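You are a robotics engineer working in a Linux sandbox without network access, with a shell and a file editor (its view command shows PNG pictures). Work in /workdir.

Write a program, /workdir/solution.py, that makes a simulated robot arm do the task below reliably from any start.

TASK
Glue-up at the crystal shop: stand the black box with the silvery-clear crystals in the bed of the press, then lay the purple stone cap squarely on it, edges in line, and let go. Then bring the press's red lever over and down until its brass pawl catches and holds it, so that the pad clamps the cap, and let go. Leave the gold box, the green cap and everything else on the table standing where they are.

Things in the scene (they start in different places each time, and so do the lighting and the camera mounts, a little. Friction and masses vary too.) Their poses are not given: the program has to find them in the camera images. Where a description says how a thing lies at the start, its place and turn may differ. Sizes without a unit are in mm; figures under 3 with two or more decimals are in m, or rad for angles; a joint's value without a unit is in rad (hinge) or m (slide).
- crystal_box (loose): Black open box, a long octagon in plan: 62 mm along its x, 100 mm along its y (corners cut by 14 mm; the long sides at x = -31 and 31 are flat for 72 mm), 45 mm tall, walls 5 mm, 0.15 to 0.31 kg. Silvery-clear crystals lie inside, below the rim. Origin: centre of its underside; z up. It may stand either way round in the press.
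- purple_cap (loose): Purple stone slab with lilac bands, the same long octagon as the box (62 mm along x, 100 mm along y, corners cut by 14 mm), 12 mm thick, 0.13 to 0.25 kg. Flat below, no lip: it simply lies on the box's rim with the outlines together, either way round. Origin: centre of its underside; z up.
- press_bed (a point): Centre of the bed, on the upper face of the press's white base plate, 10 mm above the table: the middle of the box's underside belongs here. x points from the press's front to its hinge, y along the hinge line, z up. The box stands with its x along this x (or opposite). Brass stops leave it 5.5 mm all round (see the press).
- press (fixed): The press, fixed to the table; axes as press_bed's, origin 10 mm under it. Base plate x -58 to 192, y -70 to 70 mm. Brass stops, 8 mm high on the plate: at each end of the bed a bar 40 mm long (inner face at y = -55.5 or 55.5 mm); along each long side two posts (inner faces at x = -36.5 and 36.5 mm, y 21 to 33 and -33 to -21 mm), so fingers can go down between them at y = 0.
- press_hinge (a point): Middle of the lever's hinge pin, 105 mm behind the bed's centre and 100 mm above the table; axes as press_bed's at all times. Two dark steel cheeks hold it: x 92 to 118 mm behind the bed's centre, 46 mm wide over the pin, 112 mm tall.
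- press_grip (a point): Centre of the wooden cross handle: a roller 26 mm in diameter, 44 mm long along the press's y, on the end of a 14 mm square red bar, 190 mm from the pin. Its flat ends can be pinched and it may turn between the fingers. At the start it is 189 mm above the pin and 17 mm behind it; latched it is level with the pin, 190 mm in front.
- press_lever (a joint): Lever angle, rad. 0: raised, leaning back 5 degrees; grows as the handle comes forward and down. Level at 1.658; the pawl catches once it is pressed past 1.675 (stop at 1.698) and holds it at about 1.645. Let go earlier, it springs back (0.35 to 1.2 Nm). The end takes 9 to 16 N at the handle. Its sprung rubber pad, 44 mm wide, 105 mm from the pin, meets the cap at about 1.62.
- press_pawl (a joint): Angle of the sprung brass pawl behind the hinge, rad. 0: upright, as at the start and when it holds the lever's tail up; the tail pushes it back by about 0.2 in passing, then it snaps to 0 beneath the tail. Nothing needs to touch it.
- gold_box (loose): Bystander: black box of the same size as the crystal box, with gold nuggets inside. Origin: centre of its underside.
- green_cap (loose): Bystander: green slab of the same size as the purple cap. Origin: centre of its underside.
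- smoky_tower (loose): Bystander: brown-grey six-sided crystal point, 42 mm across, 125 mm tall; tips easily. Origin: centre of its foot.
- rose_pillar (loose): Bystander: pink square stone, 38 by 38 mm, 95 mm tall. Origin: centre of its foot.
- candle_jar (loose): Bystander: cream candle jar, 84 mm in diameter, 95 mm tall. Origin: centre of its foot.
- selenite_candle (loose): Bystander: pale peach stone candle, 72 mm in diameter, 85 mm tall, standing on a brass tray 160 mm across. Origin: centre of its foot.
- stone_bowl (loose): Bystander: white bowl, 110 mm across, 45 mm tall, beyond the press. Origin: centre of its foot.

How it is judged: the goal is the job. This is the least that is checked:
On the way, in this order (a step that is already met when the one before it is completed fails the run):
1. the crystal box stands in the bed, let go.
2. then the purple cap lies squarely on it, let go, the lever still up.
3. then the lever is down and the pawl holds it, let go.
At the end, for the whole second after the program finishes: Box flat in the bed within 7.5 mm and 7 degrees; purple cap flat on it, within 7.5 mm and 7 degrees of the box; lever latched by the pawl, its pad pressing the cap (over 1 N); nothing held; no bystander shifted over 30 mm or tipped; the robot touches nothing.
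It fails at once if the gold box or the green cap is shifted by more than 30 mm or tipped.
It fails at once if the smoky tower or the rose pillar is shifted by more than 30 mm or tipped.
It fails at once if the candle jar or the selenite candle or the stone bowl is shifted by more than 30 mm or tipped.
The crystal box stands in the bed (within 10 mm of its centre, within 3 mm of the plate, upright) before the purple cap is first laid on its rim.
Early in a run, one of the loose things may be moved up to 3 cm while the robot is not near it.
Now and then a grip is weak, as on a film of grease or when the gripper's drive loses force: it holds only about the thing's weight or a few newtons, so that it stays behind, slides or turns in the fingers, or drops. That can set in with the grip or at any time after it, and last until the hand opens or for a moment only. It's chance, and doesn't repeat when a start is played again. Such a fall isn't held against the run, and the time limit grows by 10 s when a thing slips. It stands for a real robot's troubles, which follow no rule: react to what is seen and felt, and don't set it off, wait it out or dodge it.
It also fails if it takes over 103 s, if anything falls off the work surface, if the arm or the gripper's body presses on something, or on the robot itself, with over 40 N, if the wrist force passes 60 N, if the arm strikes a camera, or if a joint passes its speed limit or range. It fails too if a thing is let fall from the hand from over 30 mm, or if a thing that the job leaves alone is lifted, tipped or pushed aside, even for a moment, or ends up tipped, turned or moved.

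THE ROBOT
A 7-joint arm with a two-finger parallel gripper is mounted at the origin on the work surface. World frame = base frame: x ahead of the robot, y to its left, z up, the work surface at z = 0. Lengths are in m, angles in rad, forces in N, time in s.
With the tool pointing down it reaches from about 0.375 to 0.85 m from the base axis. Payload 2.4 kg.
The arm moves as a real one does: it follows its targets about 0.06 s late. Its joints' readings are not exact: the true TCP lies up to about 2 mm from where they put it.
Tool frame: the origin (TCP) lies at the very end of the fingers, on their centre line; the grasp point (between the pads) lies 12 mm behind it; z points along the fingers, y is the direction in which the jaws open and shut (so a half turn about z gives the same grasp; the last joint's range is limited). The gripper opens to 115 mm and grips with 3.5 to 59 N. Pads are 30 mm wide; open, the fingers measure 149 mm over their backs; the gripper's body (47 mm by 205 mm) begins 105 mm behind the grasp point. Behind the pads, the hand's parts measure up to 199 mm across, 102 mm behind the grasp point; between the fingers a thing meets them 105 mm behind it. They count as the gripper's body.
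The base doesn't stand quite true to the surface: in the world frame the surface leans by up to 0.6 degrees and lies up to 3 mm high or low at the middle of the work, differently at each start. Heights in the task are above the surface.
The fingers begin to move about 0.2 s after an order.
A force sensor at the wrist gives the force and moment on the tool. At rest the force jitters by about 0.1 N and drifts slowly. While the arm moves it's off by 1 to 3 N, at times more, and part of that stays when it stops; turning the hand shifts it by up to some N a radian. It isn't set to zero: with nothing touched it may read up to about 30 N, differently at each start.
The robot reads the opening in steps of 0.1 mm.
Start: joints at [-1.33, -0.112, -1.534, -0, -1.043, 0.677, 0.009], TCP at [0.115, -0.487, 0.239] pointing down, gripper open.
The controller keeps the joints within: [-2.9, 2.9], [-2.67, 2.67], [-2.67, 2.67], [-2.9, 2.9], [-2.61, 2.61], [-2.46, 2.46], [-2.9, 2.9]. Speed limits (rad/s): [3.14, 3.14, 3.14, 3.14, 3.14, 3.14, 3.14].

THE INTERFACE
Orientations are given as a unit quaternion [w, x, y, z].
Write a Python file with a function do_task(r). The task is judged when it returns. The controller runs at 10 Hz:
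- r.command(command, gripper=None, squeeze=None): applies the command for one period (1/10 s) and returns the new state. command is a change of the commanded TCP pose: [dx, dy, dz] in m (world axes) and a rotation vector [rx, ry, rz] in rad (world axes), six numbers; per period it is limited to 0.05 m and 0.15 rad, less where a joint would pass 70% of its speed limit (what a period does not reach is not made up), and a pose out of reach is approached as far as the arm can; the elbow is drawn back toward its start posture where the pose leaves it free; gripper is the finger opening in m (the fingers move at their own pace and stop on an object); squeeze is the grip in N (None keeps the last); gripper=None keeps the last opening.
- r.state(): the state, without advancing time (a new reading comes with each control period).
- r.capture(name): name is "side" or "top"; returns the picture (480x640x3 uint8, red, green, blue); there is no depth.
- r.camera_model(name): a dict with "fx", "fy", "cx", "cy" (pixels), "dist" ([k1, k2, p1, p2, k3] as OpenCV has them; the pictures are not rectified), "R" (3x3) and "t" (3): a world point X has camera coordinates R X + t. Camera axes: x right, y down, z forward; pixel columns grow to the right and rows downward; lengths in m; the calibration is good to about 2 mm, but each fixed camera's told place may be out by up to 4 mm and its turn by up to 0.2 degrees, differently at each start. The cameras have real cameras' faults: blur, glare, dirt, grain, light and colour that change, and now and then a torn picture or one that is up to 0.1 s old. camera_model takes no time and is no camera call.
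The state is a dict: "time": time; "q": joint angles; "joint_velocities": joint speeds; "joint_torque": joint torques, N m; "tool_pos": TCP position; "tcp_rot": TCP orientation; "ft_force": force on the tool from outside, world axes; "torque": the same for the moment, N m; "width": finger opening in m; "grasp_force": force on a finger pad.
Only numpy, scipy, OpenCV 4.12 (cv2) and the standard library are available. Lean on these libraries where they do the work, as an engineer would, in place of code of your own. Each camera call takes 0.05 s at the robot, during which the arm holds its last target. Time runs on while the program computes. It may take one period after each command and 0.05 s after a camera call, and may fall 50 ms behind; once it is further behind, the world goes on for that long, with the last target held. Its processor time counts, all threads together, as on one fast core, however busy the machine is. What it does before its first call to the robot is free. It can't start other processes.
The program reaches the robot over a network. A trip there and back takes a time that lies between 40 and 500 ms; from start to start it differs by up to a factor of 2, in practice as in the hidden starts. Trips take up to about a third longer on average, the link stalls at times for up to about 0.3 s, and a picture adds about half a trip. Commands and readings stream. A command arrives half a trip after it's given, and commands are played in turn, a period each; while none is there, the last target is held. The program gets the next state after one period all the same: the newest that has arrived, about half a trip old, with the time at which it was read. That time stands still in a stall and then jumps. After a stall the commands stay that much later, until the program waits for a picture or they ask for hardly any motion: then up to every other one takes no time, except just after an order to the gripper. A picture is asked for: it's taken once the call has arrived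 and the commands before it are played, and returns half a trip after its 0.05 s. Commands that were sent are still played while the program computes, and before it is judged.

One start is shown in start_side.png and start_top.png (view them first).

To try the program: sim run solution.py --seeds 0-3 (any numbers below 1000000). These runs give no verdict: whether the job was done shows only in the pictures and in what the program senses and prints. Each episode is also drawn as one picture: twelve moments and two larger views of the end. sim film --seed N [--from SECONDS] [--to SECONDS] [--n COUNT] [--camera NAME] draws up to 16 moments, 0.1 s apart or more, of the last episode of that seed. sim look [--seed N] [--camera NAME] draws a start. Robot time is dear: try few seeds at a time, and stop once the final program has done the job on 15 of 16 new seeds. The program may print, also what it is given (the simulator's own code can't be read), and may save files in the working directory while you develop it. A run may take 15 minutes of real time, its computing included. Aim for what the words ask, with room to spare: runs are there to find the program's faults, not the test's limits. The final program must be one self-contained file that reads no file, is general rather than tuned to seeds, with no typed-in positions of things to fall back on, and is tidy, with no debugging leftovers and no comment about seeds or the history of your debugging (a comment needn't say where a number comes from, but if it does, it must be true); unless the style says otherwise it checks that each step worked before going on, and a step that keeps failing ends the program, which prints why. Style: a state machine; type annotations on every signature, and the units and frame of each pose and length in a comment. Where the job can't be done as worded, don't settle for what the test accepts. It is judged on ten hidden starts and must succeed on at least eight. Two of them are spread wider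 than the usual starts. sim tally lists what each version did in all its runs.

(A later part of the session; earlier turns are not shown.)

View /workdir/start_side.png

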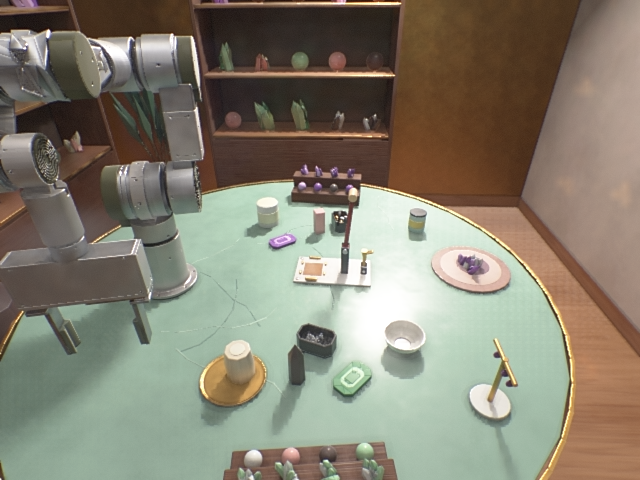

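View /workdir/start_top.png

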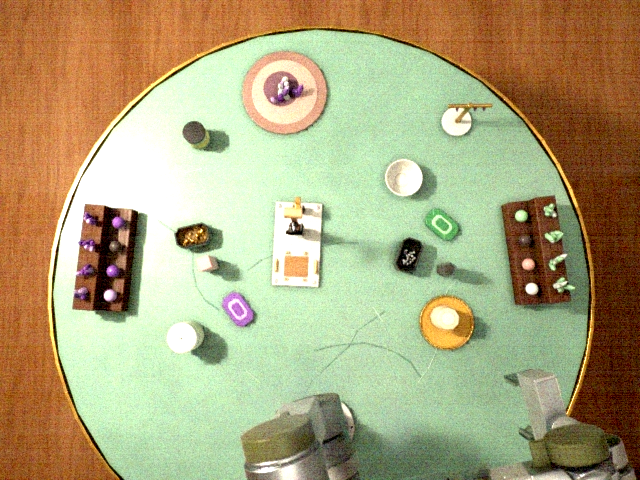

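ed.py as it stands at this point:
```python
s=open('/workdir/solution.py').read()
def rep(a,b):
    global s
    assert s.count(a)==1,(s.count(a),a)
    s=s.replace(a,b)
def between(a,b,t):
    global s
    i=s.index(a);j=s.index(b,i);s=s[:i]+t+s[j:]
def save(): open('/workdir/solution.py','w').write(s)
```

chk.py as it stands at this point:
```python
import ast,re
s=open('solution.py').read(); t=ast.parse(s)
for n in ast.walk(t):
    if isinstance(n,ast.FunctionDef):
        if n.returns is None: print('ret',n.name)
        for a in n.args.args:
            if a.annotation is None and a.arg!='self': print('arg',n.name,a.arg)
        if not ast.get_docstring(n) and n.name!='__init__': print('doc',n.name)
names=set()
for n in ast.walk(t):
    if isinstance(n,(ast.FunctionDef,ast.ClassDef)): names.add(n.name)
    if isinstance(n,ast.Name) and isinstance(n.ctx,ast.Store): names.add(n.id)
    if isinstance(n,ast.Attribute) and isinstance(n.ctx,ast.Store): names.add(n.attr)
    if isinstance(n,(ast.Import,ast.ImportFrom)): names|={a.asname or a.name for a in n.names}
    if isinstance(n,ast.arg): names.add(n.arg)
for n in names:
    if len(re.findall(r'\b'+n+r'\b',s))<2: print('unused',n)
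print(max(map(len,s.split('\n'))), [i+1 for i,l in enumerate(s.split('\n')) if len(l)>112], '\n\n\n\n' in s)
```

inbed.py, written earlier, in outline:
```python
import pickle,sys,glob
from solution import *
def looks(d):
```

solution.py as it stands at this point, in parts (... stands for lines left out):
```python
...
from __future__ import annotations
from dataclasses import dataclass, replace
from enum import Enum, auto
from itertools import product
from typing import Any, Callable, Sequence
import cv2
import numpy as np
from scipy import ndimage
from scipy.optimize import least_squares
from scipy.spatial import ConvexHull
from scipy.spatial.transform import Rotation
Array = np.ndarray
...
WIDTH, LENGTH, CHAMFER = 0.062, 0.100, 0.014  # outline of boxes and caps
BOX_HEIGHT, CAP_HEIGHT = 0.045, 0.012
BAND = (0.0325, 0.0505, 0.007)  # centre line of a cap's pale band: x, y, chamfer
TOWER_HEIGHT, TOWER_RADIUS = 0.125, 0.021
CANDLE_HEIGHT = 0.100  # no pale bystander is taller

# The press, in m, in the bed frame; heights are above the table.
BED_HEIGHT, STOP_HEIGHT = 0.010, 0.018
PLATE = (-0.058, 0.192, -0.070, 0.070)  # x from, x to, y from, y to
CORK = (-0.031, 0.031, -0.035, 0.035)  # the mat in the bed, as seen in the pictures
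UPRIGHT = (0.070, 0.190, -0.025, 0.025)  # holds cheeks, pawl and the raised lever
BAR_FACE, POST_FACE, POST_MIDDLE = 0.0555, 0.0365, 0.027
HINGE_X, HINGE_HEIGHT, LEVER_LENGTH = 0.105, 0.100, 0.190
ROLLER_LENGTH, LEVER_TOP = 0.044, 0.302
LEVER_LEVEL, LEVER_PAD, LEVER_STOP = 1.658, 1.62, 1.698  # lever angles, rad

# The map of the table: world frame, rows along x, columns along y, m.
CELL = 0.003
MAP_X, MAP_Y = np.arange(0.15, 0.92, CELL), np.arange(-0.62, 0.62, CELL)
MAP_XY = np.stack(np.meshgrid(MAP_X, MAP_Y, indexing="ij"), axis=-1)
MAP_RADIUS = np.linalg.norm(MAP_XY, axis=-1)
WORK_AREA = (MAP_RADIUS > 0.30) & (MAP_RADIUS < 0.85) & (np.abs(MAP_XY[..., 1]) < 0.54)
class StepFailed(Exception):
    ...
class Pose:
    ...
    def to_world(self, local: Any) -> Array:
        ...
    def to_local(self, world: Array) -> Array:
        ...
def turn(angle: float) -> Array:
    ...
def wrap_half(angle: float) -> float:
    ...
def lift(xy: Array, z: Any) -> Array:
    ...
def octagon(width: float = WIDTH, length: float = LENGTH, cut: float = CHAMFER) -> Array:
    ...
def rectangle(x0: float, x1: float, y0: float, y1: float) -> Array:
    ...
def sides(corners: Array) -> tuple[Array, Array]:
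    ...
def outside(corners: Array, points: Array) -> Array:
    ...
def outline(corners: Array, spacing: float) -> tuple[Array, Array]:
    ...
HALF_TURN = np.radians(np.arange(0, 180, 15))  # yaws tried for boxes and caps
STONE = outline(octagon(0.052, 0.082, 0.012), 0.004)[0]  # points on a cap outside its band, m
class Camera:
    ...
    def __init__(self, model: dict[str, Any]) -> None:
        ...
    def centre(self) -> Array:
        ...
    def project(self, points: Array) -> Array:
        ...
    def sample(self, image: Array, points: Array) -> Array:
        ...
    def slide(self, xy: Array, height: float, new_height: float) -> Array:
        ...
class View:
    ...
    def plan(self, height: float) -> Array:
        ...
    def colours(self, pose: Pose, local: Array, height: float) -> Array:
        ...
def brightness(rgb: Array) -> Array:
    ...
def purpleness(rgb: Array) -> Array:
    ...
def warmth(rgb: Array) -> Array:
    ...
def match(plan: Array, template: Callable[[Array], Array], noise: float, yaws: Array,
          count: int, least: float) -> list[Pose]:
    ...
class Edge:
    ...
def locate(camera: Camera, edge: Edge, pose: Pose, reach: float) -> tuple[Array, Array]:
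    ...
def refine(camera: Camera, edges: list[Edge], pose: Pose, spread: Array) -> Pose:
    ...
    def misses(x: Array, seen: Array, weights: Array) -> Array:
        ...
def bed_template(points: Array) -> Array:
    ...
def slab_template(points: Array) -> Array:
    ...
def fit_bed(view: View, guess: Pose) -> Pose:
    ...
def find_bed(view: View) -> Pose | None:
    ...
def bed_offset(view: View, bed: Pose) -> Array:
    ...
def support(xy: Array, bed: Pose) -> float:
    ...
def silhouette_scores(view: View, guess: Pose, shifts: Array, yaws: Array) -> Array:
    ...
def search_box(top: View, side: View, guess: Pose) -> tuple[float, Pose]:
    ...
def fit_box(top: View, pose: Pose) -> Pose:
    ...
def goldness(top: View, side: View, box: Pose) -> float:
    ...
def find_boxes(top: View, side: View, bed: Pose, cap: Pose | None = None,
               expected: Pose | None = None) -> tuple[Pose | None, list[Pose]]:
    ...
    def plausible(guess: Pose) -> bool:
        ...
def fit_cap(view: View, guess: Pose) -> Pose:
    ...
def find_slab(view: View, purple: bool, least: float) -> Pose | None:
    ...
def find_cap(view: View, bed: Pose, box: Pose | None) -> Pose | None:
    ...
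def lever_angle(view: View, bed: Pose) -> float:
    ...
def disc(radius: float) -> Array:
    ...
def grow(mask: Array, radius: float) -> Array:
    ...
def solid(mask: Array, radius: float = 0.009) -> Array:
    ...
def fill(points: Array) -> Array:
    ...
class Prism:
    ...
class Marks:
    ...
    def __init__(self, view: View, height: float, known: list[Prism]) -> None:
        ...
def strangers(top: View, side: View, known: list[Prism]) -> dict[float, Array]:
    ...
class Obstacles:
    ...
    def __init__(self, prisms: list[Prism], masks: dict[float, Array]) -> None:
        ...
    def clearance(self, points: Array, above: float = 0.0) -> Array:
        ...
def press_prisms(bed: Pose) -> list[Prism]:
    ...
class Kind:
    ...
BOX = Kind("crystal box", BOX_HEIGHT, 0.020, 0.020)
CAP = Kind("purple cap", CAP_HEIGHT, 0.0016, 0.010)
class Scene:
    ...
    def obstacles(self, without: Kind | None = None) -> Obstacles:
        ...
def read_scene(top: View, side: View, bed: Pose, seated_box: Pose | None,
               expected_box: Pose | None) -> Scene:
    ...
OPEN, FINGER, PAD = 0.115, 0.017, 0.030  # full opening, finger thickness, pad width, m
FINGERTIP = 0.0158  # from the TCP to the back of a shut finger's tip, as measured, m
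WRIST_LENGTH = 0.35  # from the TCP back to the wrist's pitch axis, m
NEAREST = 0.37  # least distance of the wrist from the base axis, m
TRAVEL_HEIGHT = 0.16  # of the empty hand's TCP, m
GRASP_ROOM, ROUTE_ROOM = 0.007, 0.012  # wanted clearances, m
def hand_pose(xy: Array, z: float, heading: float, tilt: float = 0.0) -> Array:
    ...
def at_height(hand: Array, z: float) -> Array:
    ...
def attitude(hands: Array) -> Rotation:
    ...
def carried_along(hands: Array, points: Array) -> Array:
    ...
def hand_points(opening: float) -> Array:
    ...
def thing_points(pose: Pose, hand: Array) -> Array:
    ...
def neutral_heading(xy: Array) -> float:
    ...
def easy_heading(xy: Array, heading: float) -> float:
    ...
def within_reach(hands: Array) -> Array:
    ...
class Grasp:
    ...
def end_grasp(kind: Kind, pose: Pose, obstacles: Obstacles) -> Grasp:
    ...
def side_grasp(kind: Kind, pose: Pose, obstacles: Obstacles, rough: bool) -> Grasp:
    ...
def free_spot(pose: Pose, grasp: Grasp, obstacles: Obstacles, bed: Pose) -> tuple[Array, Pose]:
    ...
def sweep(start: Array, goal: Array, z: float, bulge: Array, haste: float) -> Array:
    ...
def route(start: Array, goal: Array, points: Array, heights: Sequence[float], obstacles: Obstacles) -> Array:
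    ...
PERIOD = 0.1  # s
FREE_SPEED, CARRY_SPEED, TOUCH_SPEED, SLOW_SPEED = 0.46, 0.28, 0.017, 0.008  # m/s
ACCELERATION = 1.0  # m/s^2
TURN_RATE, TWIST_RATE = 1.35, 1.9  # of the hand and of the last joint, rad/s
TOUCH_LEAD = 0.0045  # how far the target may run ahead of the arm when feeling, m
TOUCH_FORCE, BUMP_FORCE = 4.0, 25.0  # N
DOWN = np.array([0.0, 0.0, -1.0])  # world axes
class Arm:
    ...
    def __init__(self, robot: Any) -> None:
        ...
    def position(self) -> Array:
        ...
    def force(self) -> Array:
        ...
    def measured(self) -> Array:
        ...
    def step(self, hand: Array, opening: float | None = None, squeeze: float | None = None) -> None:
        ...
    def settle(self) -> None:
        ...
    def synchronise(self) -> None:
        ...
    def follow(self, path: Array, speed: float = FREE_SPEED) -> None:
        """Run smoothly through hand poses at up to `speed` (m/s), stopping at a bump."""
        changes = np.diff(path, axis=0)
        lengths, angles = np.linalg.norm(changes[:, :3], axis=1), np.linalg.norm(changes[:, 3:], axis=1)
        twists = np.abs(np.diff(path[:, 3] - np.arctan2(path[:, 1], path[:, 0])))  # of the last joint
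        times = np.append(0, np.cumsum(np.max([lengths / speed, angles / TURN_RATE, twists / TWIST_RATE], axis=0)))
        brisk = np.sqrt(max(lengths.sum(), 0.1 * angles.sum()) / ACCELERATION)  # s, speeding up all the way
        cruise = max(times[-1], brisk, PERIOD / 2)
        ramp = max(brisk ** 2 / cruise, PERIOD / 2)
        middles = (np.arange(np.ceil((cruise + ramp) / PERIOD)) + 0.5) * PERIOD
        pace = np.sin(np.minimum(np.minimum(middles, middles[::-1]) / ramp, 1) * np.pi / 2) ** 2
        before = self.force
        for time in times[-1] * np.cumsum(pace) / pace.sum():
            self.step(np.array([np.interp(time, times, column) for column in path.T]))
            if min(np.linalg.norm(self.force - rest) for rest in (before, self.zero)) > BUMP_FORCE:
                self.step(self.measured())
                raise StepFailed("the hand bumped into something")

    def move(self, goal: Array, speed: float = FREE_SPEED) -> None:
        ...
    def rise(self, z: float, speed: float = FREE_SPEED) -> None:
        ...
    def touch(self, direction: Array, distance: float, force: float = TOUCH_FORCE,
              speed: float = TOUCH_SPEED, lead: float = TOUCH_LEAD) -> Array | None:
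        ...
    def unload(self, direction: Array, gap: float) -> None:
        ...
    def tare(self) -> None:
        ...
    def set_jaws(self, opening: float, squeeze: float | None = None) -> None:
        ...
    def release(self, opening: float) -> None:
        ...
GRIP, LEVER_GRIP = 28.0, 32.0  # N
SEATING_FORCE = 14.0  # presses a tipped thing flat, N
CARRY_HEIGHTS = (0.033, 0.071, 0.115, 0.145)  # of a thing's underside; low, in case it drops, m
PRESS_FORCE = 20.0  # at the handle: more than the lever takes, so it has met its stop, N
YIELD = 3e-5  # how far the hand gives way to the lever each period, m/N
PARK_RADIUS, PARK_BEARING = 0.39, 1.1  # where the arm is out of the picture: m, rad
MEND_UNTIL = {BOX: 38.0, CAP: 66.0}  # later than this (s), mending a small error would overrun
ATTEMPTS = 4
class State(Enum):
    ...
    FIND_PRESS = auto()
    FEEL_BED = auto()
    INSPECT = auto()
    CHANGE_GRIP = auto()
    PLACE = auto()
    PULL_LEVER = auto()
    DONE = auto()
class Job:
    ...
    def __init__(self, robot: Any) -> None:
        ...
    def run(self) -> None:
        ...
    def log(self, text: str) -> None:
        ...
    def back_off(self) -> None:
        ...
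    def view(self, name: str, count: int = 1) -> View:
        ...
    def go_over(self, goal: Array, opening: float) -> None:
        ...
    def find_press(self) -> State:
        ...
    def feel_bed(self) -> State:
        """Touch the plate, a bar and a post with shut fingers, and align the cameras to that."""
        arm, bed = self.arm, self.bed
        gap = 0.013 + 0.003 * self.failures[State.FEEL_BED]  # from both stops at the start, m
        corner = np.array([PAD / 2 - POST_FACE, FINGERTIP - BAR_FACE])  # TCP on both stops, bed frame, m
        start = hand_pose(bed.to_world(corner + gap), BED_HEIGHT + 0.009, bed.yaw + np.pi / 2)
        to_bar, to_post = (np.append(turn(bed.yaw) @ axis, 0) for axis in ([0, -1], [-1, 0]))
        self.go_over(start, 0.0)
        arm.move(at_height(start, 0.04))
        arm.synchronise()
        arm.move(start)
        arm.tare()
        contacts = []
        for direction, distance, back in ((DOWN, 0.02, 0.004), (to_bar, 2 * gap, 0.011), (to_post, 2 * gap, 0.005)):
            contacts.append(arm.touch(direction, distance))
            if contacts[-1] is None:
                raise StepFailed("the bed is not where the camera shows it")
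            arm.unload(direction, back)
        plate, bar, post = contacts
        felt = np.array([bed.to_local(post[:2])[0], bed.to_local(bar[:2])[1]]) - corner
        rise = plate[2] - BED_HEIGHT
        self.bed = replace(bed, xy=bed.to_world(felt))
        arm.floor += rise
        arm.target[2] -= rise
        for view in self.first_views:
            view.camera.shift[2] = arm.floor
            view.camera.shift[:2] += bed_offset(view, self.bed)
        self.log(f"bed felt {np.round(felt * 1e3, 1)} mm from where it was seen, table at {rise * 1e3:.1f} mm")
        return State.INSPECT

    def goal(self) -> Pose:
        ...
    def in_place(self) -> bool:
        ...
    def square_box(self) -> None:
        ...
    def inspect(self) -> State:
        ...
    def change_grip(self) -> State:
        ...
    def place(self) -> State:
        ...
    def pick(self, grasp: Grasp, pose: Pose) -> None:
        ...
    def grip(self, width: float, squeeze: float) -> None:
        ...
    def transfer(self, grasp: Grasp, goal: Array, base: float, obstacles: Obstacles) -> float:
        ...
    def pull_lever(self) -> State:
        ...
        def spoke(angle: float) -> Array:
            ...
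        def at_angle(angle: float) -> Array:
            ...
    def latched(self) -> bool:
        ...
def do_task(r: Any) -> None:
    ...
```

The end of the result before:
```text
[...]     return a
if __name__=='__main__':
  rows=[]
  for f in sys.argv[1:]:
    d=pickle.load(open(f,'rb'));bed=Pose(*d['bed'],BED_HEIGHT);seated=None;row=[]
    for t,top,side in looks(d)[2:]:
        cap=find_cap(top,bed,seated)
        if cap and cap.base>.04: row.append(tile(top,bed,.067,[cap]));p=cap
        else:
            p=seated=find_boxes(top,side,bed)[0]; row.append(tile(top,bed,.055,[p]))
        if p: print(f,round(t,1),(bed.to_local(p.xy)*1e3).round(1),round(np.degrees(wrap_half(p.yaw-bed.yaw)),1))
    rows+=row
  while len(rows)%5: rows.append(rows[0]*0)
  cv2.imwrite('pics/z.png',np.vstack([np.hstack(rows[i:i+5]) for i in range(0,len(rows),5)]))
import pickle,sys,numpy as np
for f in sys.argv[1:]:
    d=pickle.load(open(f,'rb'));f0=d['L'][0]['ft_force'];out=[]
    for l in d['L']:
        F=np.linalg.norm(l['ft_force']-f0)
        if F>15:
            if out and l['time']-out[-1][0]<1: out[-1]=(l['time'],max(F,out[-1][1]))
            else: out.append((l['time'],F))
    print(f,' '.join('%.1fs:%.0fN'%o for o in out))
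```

```bash
cd /workdir && cat > tidy2.py <<'EOF'
from ed import *
rep("BAR_FACE, POST_FACE, POST_MIDDLE = 0.0555, 0.0365, 0.027","BAR_FACE, POST_FACE = 0.0555, 0.0365  # inner faces of the stops: y, x")
rep('''        times = np.append(0, np.cumsum(np.max([lengths / speed, angles / TURN_RATE, twists / TWIST_RATE], axis=0)))
''','''        durations = np.max([lengths / speed, angles / TURN_RATE, twists / TWIST_RATE], axis=0)
        times = np.append(0, np.cumsum(durations))
''')
rep('''        for direction, distance, back in ((DOWN, 0.02, 0.004), (to_bar, 2 * gap, 0.011), (to_post, 2 * gap, 0.005)):
''','''        probes = ((DOWN, 0.02, 0.004), (to_bar, 2 * gap, 0.011), (to_post, 2 * gap, 0.005))
        for direction, distance, back in probes:  # world unit vector, m, m
''')
save()
EOF
python tidy2.py; python chk.py; mv logs/* old/; sim run solution.py --seeds 20-23
```

```text
unused annotations
unused do_task
112 [] False
seed 20: ran (66.94 s, 1.84 s of it while the program computed)
  peaks (forces smoothed over 0.04 s; joint_speed as a share of its limit): {'wrist_N': 32.17, 'joint_speed': 0.54}
  printed:
      0.0 s  FIND_PRESS
      0.0 s  FEEL_BED
     12.8 s  bed felt [1.  4.4] mm from where it was seen, table at 0.2 mm
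     12.8 s  INSPECT
     15.9 s  crystal box: 54 mm of room for a grip by its ends
     15.9 s  PLACE
     29.0 s  crystal box touched down 1.9 mm above the expected height
     29.6 s  INSPECT
     32.6 s  crystal box is off by [ 0.7 -0. ] mm, 0.0 degrees
     32.6 s  purple cap: 106 mm of room for a grip by its ends
     32.6 s  PLACE
     47.4 s  purple cap touched down 0.6 mm above the expected height
     48.0 s  INSPECT
     50.9 s  purple cap is off by [0.1 0.9] mm, -0.1 degrees
     50.9 s  PULL_LEVER
     65.2 s  lever seen at 1.65 rad
     65.2 s  done: the cap is clamped on the box
seed 21: ran (74.02 s, 1.8 s of it while the program computed)
  peaks (forces smoothed over 0.04 s; joint_speed as a share of its limit): {'wrist_N': 28.06, 'joint_speed': 0.36}
  printed:
      0.0 s  FIND_PRESS
      0.0 s  FEEL_BED
     13.6 s  bed felt [-3.9 -6.3] mm from where it was seen, table at 0.4 mm
     13.6 s  INSPECT
     16.6 s  crystal box: 34 mm of room for a grip by its ends
     16.6 s  PLACE
     28.6 s  crystal box touched down -2.6 mm above the expected height
     29.1 s  INSPECT
     32.0 s  crystal box is off by [1.4 3.1] mm, 12.6 degrees
     32.0 s  crystal box: 12 mm of room for a grip by its ends
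     32.0 s  PLACE
     39.0 s  PLACE failed: the jaws closed to 103.9 mm, not 100
     41.5 s  INSPECT
     43.3 s  crystal box is off by [-2.9  3.7] mm, 2.2 degrees
     43.3 s  purple cap: 24 mm of room for a grip by its ends
     43.3 s  PLACE
     55.5 s  purple cap touched down -0.9 mm above the expected height
     56.0 s  INSPECT
     58.7 s  purple cap is off by [1.1 0.2] mm, 0.2 degrees
     58.7 s  PULL_LEVER
     72.4 s  lever seen at 1.65 rad
     72.4 s  done: the cap is clamped on the box
seed 22: ran (60.75 s, 1.82 s of it while the program computed)
  peaks (forces smoothed over 0.04 s; joint_speed as a share of its limit): {'wrist_N': 26.98, 'joint_speed': 0.35}
  printed:
      0.0 s  FIND_PRESS
      0.0 s  FEEL_BED
     12.7 s  bed felt [-0.3  1.8] mm from where it was seen, table at -2.2 mm
     12.7 s  INSPECT
     16.0 s  crystal box: 20 mm of room for a grip by its ends
     16.0 s  PLACE
     28.4 s  crystal box touched down 0.0 mm above the expected height
     28.9 s  INSPECT
     31.7 s  crystal box is off by [-1.1 -0. ] mm, 0.0 degrees
     31.7 s  purple cap: 16 mm of room for a grip by its ends
     31.7 s  PLACE
     42.9 s  purple cap touched down -0.1 mm above the expected height
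     43.4 s  INSPECT
     46.1 s  purple cap is off by [-0.1  0.7] mm, -0.2 degrees
     46.1 s  PULL_LEVER
     59.2 s  lever seen at 1.65 rad
     59.2 s  done: the cap is clamped on the box
seed 23: ran (76.53 s, 1.99 s of it while the program computed)
  peaks (forces smoothed over 0.04 s; joint_speed as a share of its limit): {'wrist_N': 24.22, 'joint_speed': 0.44}
  printed:
      0.0 s  FIND_PRESS
      0.0 s  FEEL_BED
     13.4 s  bed felt [-2.4  2.8] mm from where it was seen, table at 1.4 mm
     13.4 s  INSPECT
     16.3 s  crystal box: 28 mm of room for a grip by its ends
     16.3 s  PLACE
     28.2 s  crystal box touched down -2.0 mm above the expected height
     28.7 s  INSPECT
     31.7 s  crystal box is off by [ 4.5 -0. ] mm, 0.0 degrees
     31.7 s  crystal box: 12 mm of room for a grip by its ends
     31.7 s  PLACE
     43.0 s  crystal box touched down -1.3 mm above the expected height
     43.6 s  INSPECT
     46.6 s  crystal box is off by [ 0.7 -0. ] mm, 0.0 degrees
     46.6 s  purple cap: 55 mm of room for a grip by its ends
     46.6 s  PLACE
     58.8 s  purple cap touched down 6.7 mm above the expected height
     59.3 s  INSPECT
     62.2 s  purple cap is off by [-2.7  0.2] mm, -0.6 degrees
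     62.2 s  PULL_LEVER
     75.0 s  lever seen at 1.65 rad
     75.0 s  done: the cap is clamped on the box
seed 20 drawn, picture: /workdir/pics/film_42_20.png
seed 21 drawn, picture: /workdir/pics/film_42_21.png
seed 22 drawn, picture: /workdir/pics/film_42_22.png
seed 23 drawn, picture: /workdir/pics/film_42_23.png
4 run
```

View /workdir/pics/film_42_21.png

```bash
cd /workdir && sim tally | tail -2; sim film --seed 21 --from 17 --to 44 --n 16 --camera side; sim film --help
```

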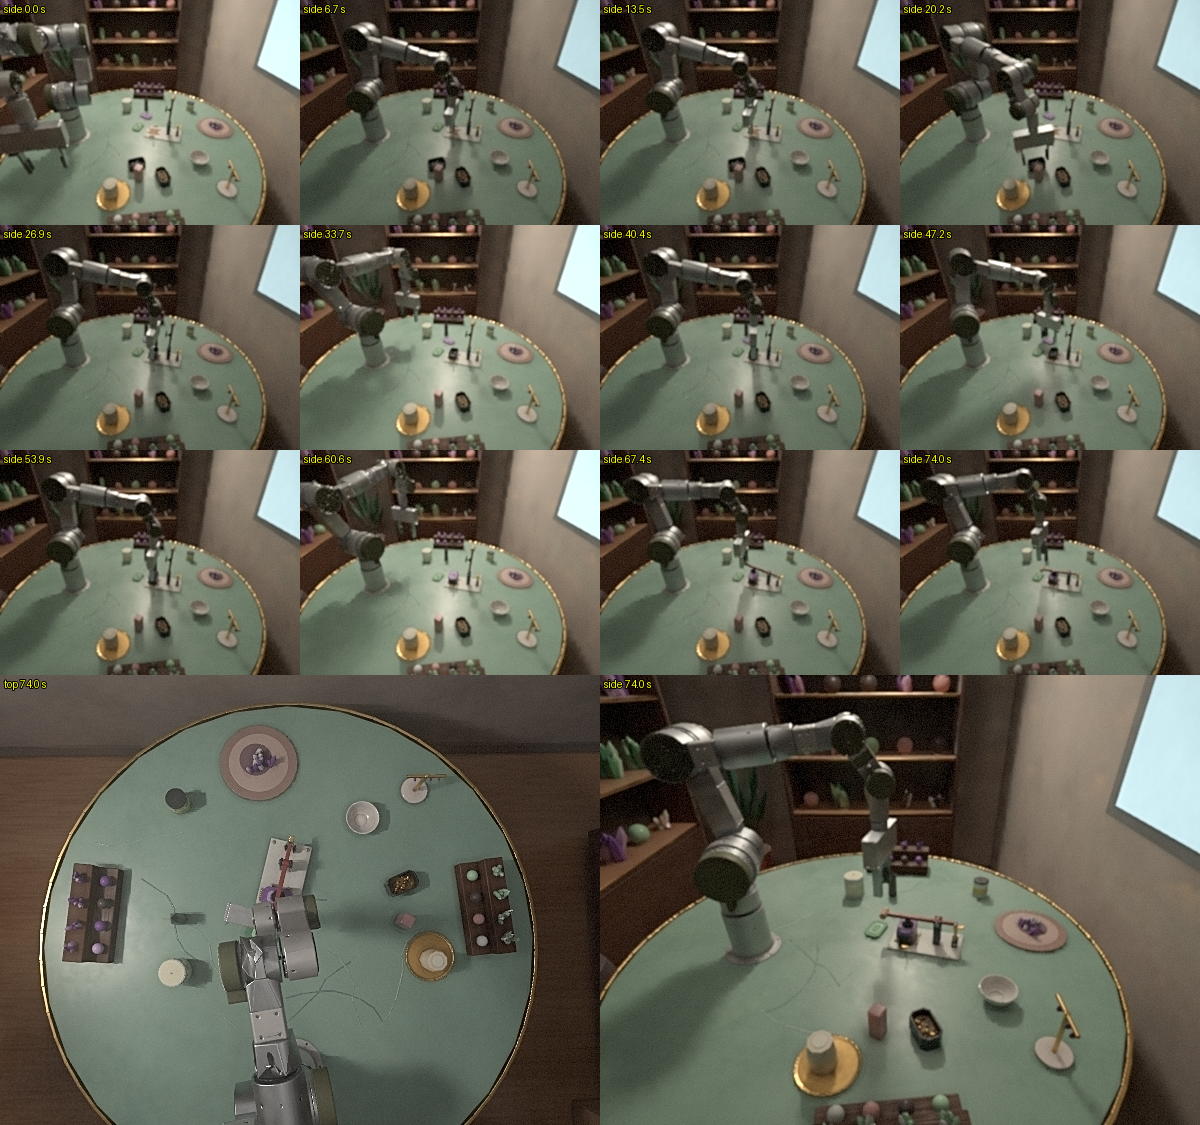

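```text
version 9, dev.py: 4 runs, on seeds 9,11,14-15; peak wrist force 29 N, highest fall 0 mm, largest shift of a thing to be left alone 0 mm
version 10, solution.py as it stands: 4 runs, on seeds 20-23; peak wrist force 32 N, highest fall 0 mm, largest shift of a thing to be left alone 0 mm
picture: /workdir/pics/part_1_21.png
usage: sim film [-h] [--seed SEED] [--from START] [--to STOP] [--n N]
                [--camera CAMERA]

options:
  -h, --help       show this help message and exit
  --seed SEED
  --from START
  --to STOP
  --n N
  --camera CAMERA
```

```bash
cd /workdir && for t in 31.2 42.6 58; do sim film --seed 21 --from $t --to $t --n 1 --camera top; done; python -c "
import cv2,glob
for f in sorted(glob.glob('pics/part_*_21.png')): print(f,cv2.imread(f).shape)"
```

```text
picture: /workdir/pics/part_2_21.png
picture: /workdir/pics/part_3_21.png
picture: /workdir/pics/part_4_21.png
pics/part_1_21.png (900, 1200, 3)
pics/part_2_21.png (450, 1200, 3)
pics/part_3_21.png (450, 1200, 3)
pics/part_4_21.png (450, 1200, 3)
```

View /workdir/pics/part_2_21.png

```bash
cd /workdir && python -c "
import cv2,numpy as np
ims=[cv2.imread('pics/part_%d_21.png'%i)[150:250,235:335] for i in (2,3,4)]
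cv2.imwrite('pics/z.png',np.hstack([cv2.resize((255*(i/255.)**.7).astype('uint8'),None,fx=5,fy=5,interpolation=cv2.INTER_CUBIC) for i in ims]))"
```

View /workdir/pics/z.png

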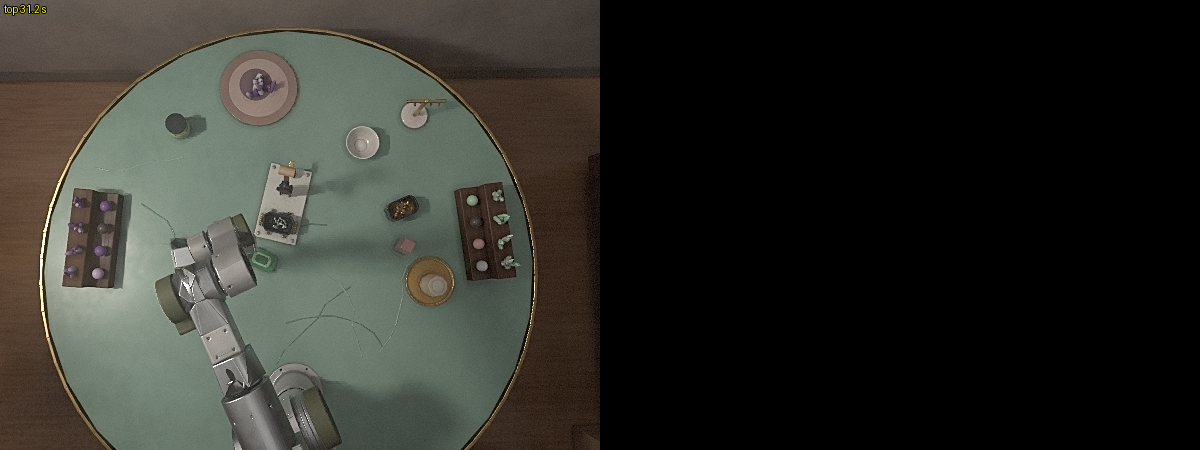

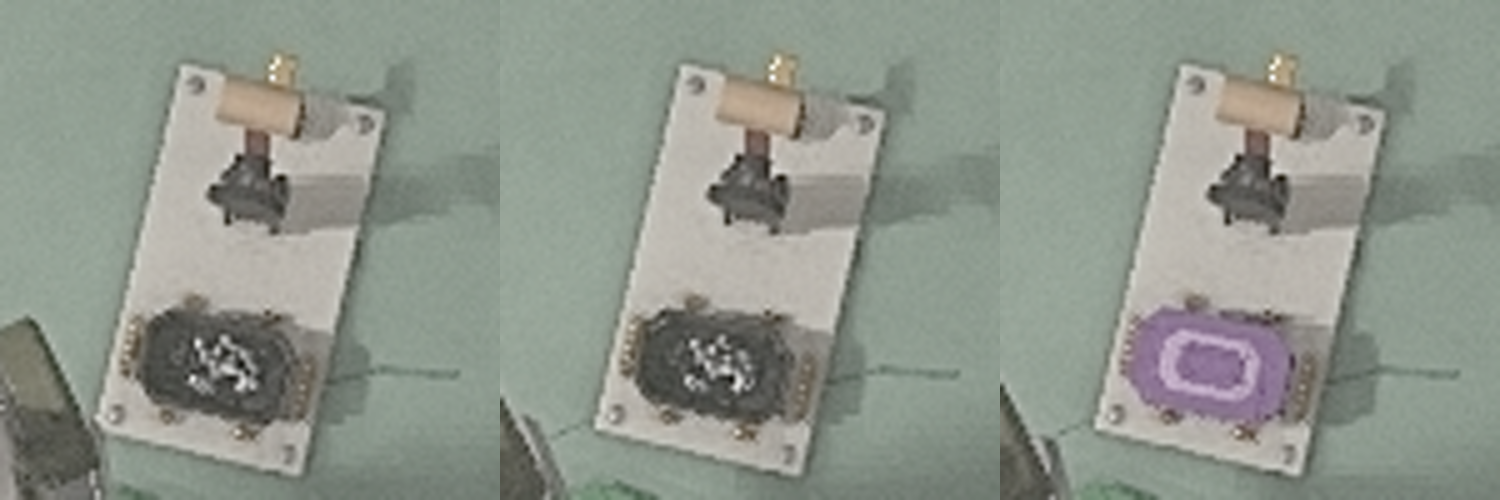

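```bash
cd /workdir && cat > p5.py <<'EOF'
import pickle,os,time
def do_task(r):
    n='/workdir/old/cam_%d.pk'%os.getpid()
    pickle.dump(({k:r.camera_model(k) for k in('top','side')},[r.capture('top') for _ in range(3)],r.capture('side')),open(n,'wb')); print(n)
EOF
sim run p5.py --seeds 21,23 | grep -E "seed|cam_"; for a in "21 31.9" "21 43.2" "23 31.6" "23 46.5" "23 62.1"; do set -- $a; echo; done; ls old | wc -l; ls pics | tail -30
```

```text
seed 21: ran (2.18 s)
    /workdir/old/cam_17055.pk
seed 23: ran (2.1 s)
    /workdir/old/cam_17056.pk





20
film_38_11.png
film_38_14.png
film_38_15.png
film_38_9.png
film_42_20.png
film_42_21.png
film_42_22.png
film_42_23.png
film_9_3.png
fit0.png
fit1.png
hand.png
look_1.png
look_2.png
look_3.png
look_4.png
looks.png
m_side0.png
m_side1.png
m_top0.png
m_top1.png
map0.png
map1.png
part_0_3.png
part_1_21.png
part_2_21.png
part_3_21.png
part_4_21.png
z.png
z2.png
```

```bash
cd /workdir && cat > t9.py <<'EOF'
from inbed import *
m,tops,side=pickle.load(open('old/cam_17055.pk','rb'))
cam=Camera(m['top']); v0=View(cam,np.median(tops,0).astype(np.float32)); bed=find_bed(v0); print(bed)
T=[]
for i in (2,3,4):
    im=cv2.resize(cv2.imread('pics/part_%d_21.png'%i)[:,:600,::-1],(640,480),interpolation=cv2.INTER_CUBIC).astype(np.float32); v=View(cam,im)
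    if i<4:
        p=fit_box(v,bed);T.append(tile(v,bed,.055,[p]))
    else: p=find_cap(v,bed,bed);T.append(tile(v,bed,.067,[p]))
    print((bed.to_local(p.xy)*1e3).round(1),np.degrees(wrap_half(p.yaw-bed.yaw)).round(1))
for f in sorted(glob.glob('old/*.pkl')):
    d=pickle.load(open(f,'rb'));bed=Pose(*d['bed'],BED_HEIGHT)
    for t,top,side in looks(d)[2:]:
        cap=find_cap(top,bed,bed)
        if cap and cap.base>.04: continue
        s,q=search_box(top,side,bed)
        if np.linalg.norm(q.xy-bed.xy)>.02 or s<1: continue
        q=fit_box(top,q); p=fit_box(top,bed)
        print(f,round(t),round(s,2),*[((bed.to_local(p.xy)*1e3).round(1),float(np.degrees(wrap_half(p.yaw-bed.yaw)).round(1))) for p in (q,p)])
        T.append(tile(top,bed,.055,[p]))
while len(T)%5: T.append(T[0]*0)
cv2.imwrite('pics/z.png',np.vstack([np.hstack(T[i:i+5]) for i in range(0,len(T),5)]))
EOF
python t9.py
```

View /workdir/pics/z.png

```text
Pose(xy=array([0.54698124, 0.04684543]), yaw=-0.24921354145332691, base=0.01)
[-1.3  4.8] 2.2
[-1.4  8.5] -13.2
[17.9  0.2] 2.3
old/219645_12684.pkl 32 1.23 (array([ 2.1, -3.4]), -3.8) (array([ 2.6, -3. ]), -2.1)
old/219645_12684.pkl 46 1.21 (array([ 1.8, -1.9]), 1.5) (array([ 1.3, -2.6]), -0.8)
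old/219877_14408.pkl 32 1.44 (array([0.2, 3.4]), 0.2) (array([0.2, 0.3]), 0.4)
old/219877_14410.pkl 44 1.36 (array([-0.8,  1.1]), -0.4) (array([-0.9,  1. ]), -0.5)
old/219889_14407.pkl 32 1.35 (array([0.3, 4.5]), 4.1) (array([0.3, 4.5]), 4.1)
old/219889_14407.pkl 47 1.33 (array([-0. ,  4.4]), 3.5) (array([-0.1,  4.3]), 3.3)
old/219904_14406.pkl 32 1.33 (array([ 2.2, -0.7]), 0.0) (array([ 2.2, -0.7]), -0.0)
old/220234_21266.pkl 32 1.35 (array([2.4, 0. ]), -0.7) (array([2.4, 0. ]), -0.6)
old/220258_21263.pkl 33 1.31 (array([-2.4,  2. ]), -2.8) (array([-2.5,  2. ]), -2.8)
old/220259_21264.pkl 44 1.4 (array([-0. , -0.3]), 1.5) (array([ 0. , -0.2]), 1.4)
old/220324_21267.pkl 32 1.29 (array([-3.2, -1.3]), -2.4) (array([-3.2, -1.3]), -2.5)
old/220324_21267.pkl 47 1.23 (array([ 2.2, -4.9]), 0.7) (array([ 2.2, -5. ]), 0.7)
old/220324_21267.pkl 61 1.23 (array([ 0. , -4.1]), -1.3) (array([ 0. , -4.2]), -1.2)
old/220324_21267.pkl 72 1.24 (array([ 0.2, -4. ]), -1.1) (array([ 0.2, -4. ]), -1.1)
old/220394_25051.pkl 33 1.39 (array([ 1.6, -0.6]), 1.1) (array([ 1.6, -0.6]), 1.0)
old/220418_25777.pkl 34 1.19 (array([-0. , -0.7]), -1.2) (array([-0. , -0.7]), -1.2)
old/220472_25774.pkl 34 1.46 (array([-1. , -0.1]), -1.3) (array([-1. , -0.1]), -1.3)
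old/220526_27493.pkl 35 1.35 (array([-1.6,  2. ]), -0.0) (array([-1.6,  2. ]), -0.0)
old/220910_3485.pkl 34 1.42 (array([-0.6, -0.3]), 0.2) (array([-0.6, -0.3]), 0.2)
old/220910_3486.pkl 31 1.31 (array([-0.2, -1.2]), -3.0) (array([-0. , -1.3]), -2.7)
old/220911_3483.pkl 33 1.34 (array([-1.8,  1.7]), 1.7) (array([-1.8,  1.8]), 1.7)
old/220918_3481.pkl 34 1.49 (array([ 1.2, -0.5]), 0.1) (array([ 1.2, -0.5]), 0.1)
```

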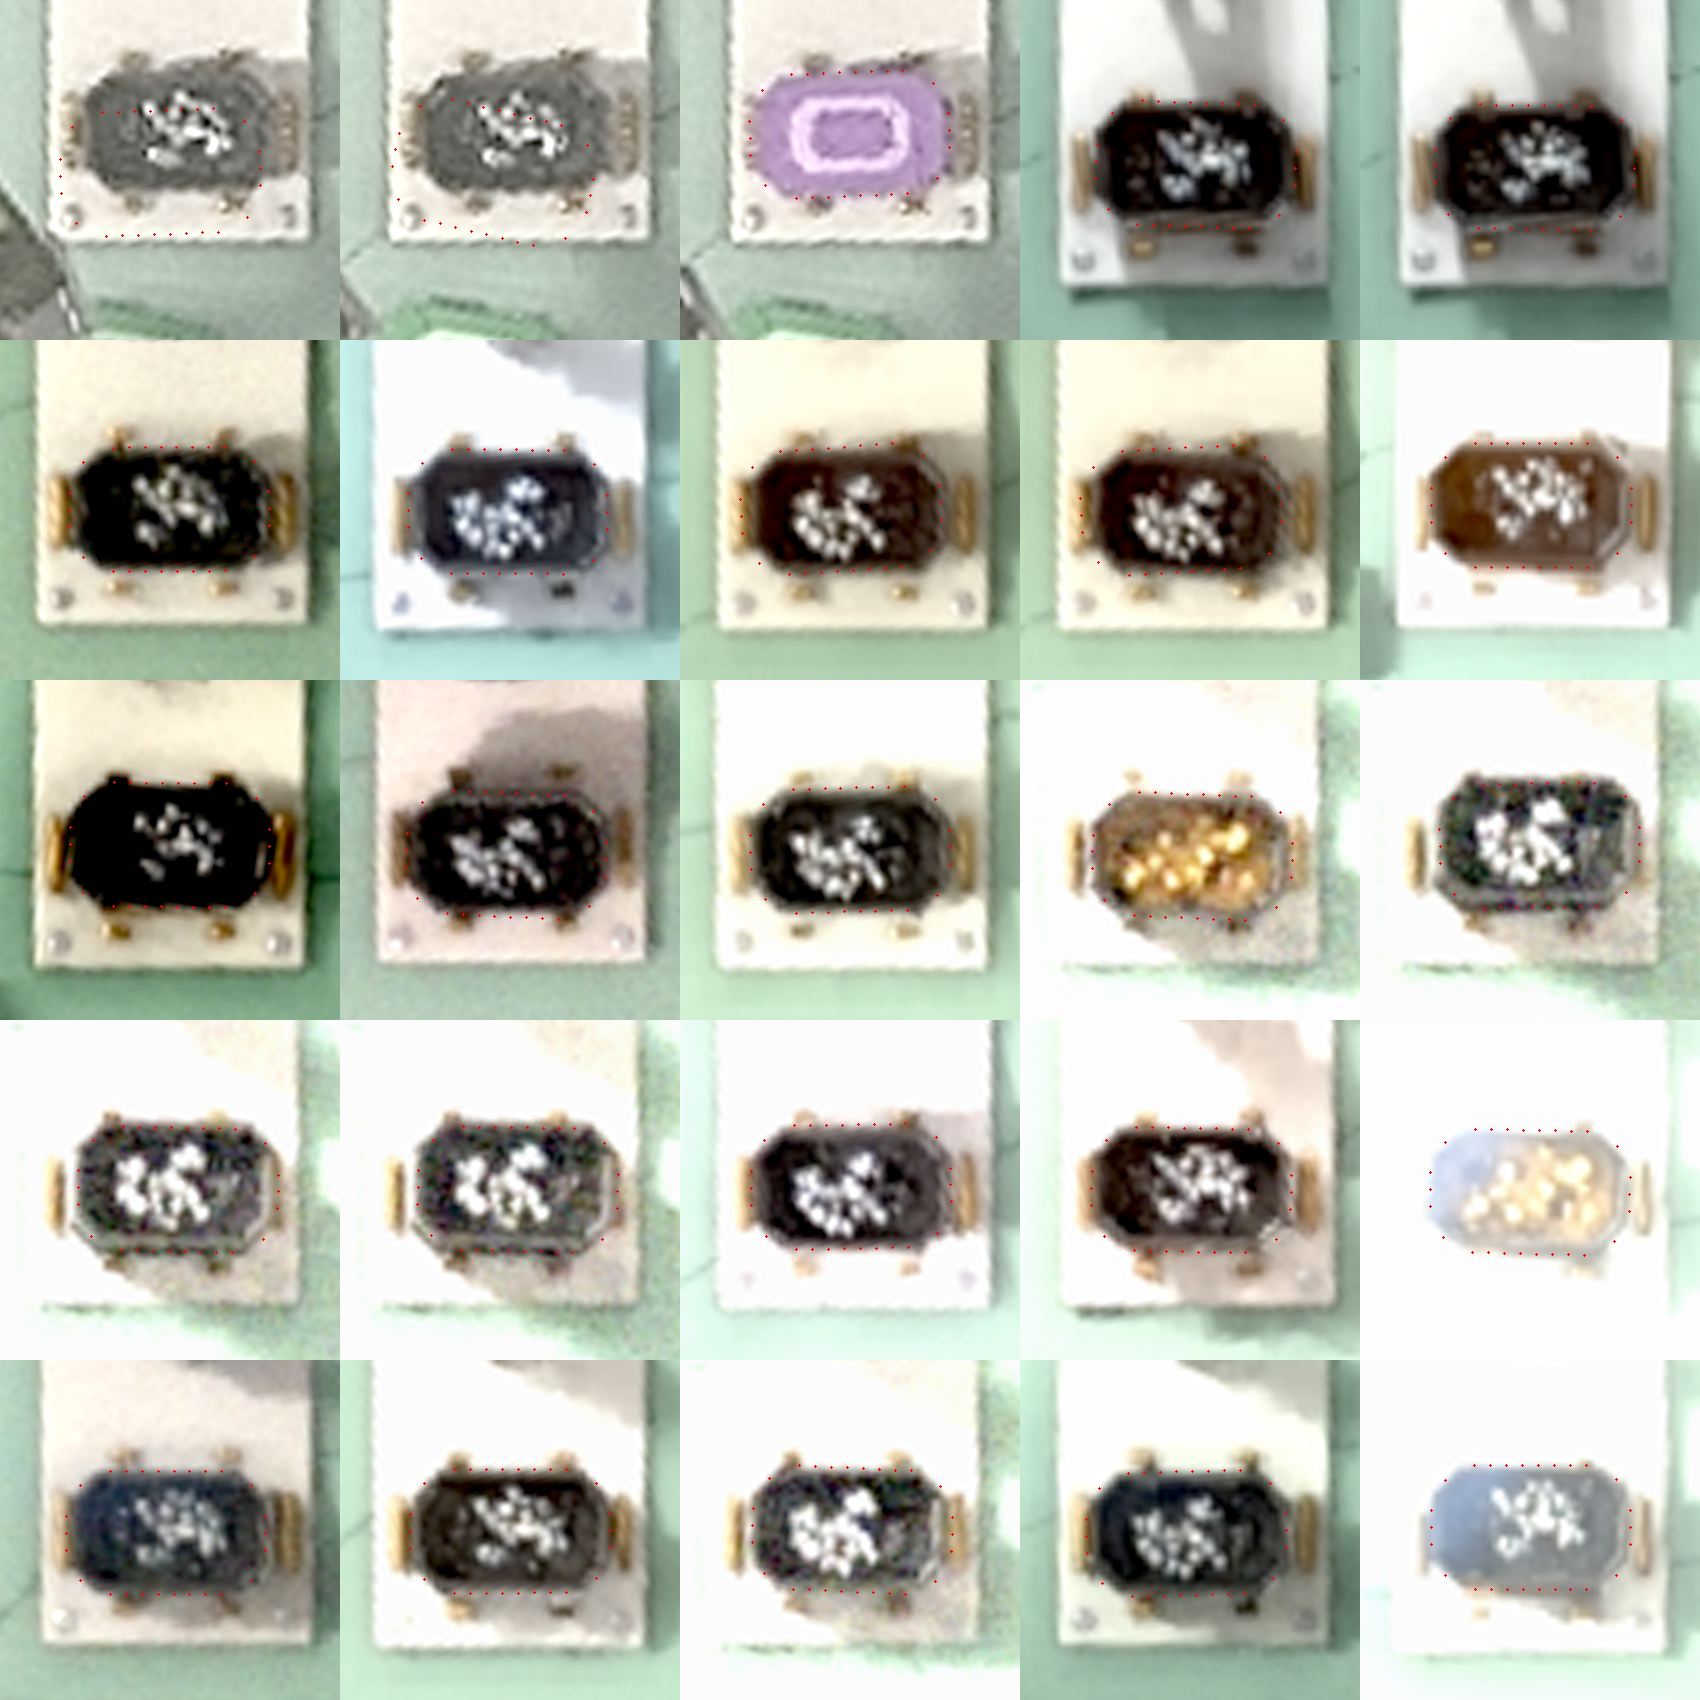

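```bash
cd /workdir && cat > t10.py <<'EOF'
from inbed import *
for f in sorted(glob.glob('old/*.pkl')):
    d=pickle.load(open(f,'rb'));bed=Pose(*d['bed'],BED_HEIGHT);out=[]
    for t,top,side in looks(d)[:3]:
        cap=find_cap(top,bed,None); g=find_slab(top,False,.6); b,o=find_boxes(top,side,bed,cap)
        out.append([p.xy if p else np.full(2,np.nan) for p in (b,cap,g,o[0] if o else None)])
    if len(out)==3: print(f,*[(np.linalg.norm(np.array(out[i+1])-out[i],axis=1)*1e3).round() for i in (0,1)])
EOF
python t10.py
```

```text
old/219645_12684.pkl [25.  0.  0.  0.] [244.   0.   0.   0.]
old/219877_14408.pkl [ 0. 29.  0.  0.] [256.   0.   0.   0.]
old/219877_14410.pkl [24.  0.  0.  0.] [356.   0.   0.   0.]
old/219889_14407.pkl [18.  0.  0.  0.] [293.   0.   0.   0.]
old/219904_14406.pkl [22.  0.  0.  0.] [382.   0.   0.   0.]
old/220234_21266.pkl [17.  0.  3.  0.] [304.   0.   0.   0.]
old/220258_21263.pkl [20.  0.  0.  0.] [432.   1.   0.   0.]
old/220259_21264.pkl [ 0. 24.  0.  0.] [345.   0.   0.   0.]
old/220324_21267.pkl [ 24.   0. 232.   0.] [  2.   0. 234. 510.]
old/220394_25051.pkl [ 0. 17.  0.  0.] [202.   0.   0.   0.]
old/220418_25777.pkl [21.  0.  0.  1.] [402.   0.   0.   1.]
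old/220472_25774.pkl [22. nan  0.  1.] [ nan  nan   4. 287.]
old/220526_27493.pkl [ 0. 25.  0.  0.] [173.   0.   0.   0.]
old/220910_3485.pkl [27.  0.  0.  1.] [188.   0.   0.   0.]
old/220910_3486.pkl [ 24.   0. 232.   0.] [180.   0.   0.   0.]
old/220911_3483.pkl [ 0. 16.  0.  0.] [410.   0.   0.   0.]
old/220918_3481.pkl [nan nan  0.  0.] [nan nan  0.  0.]
```

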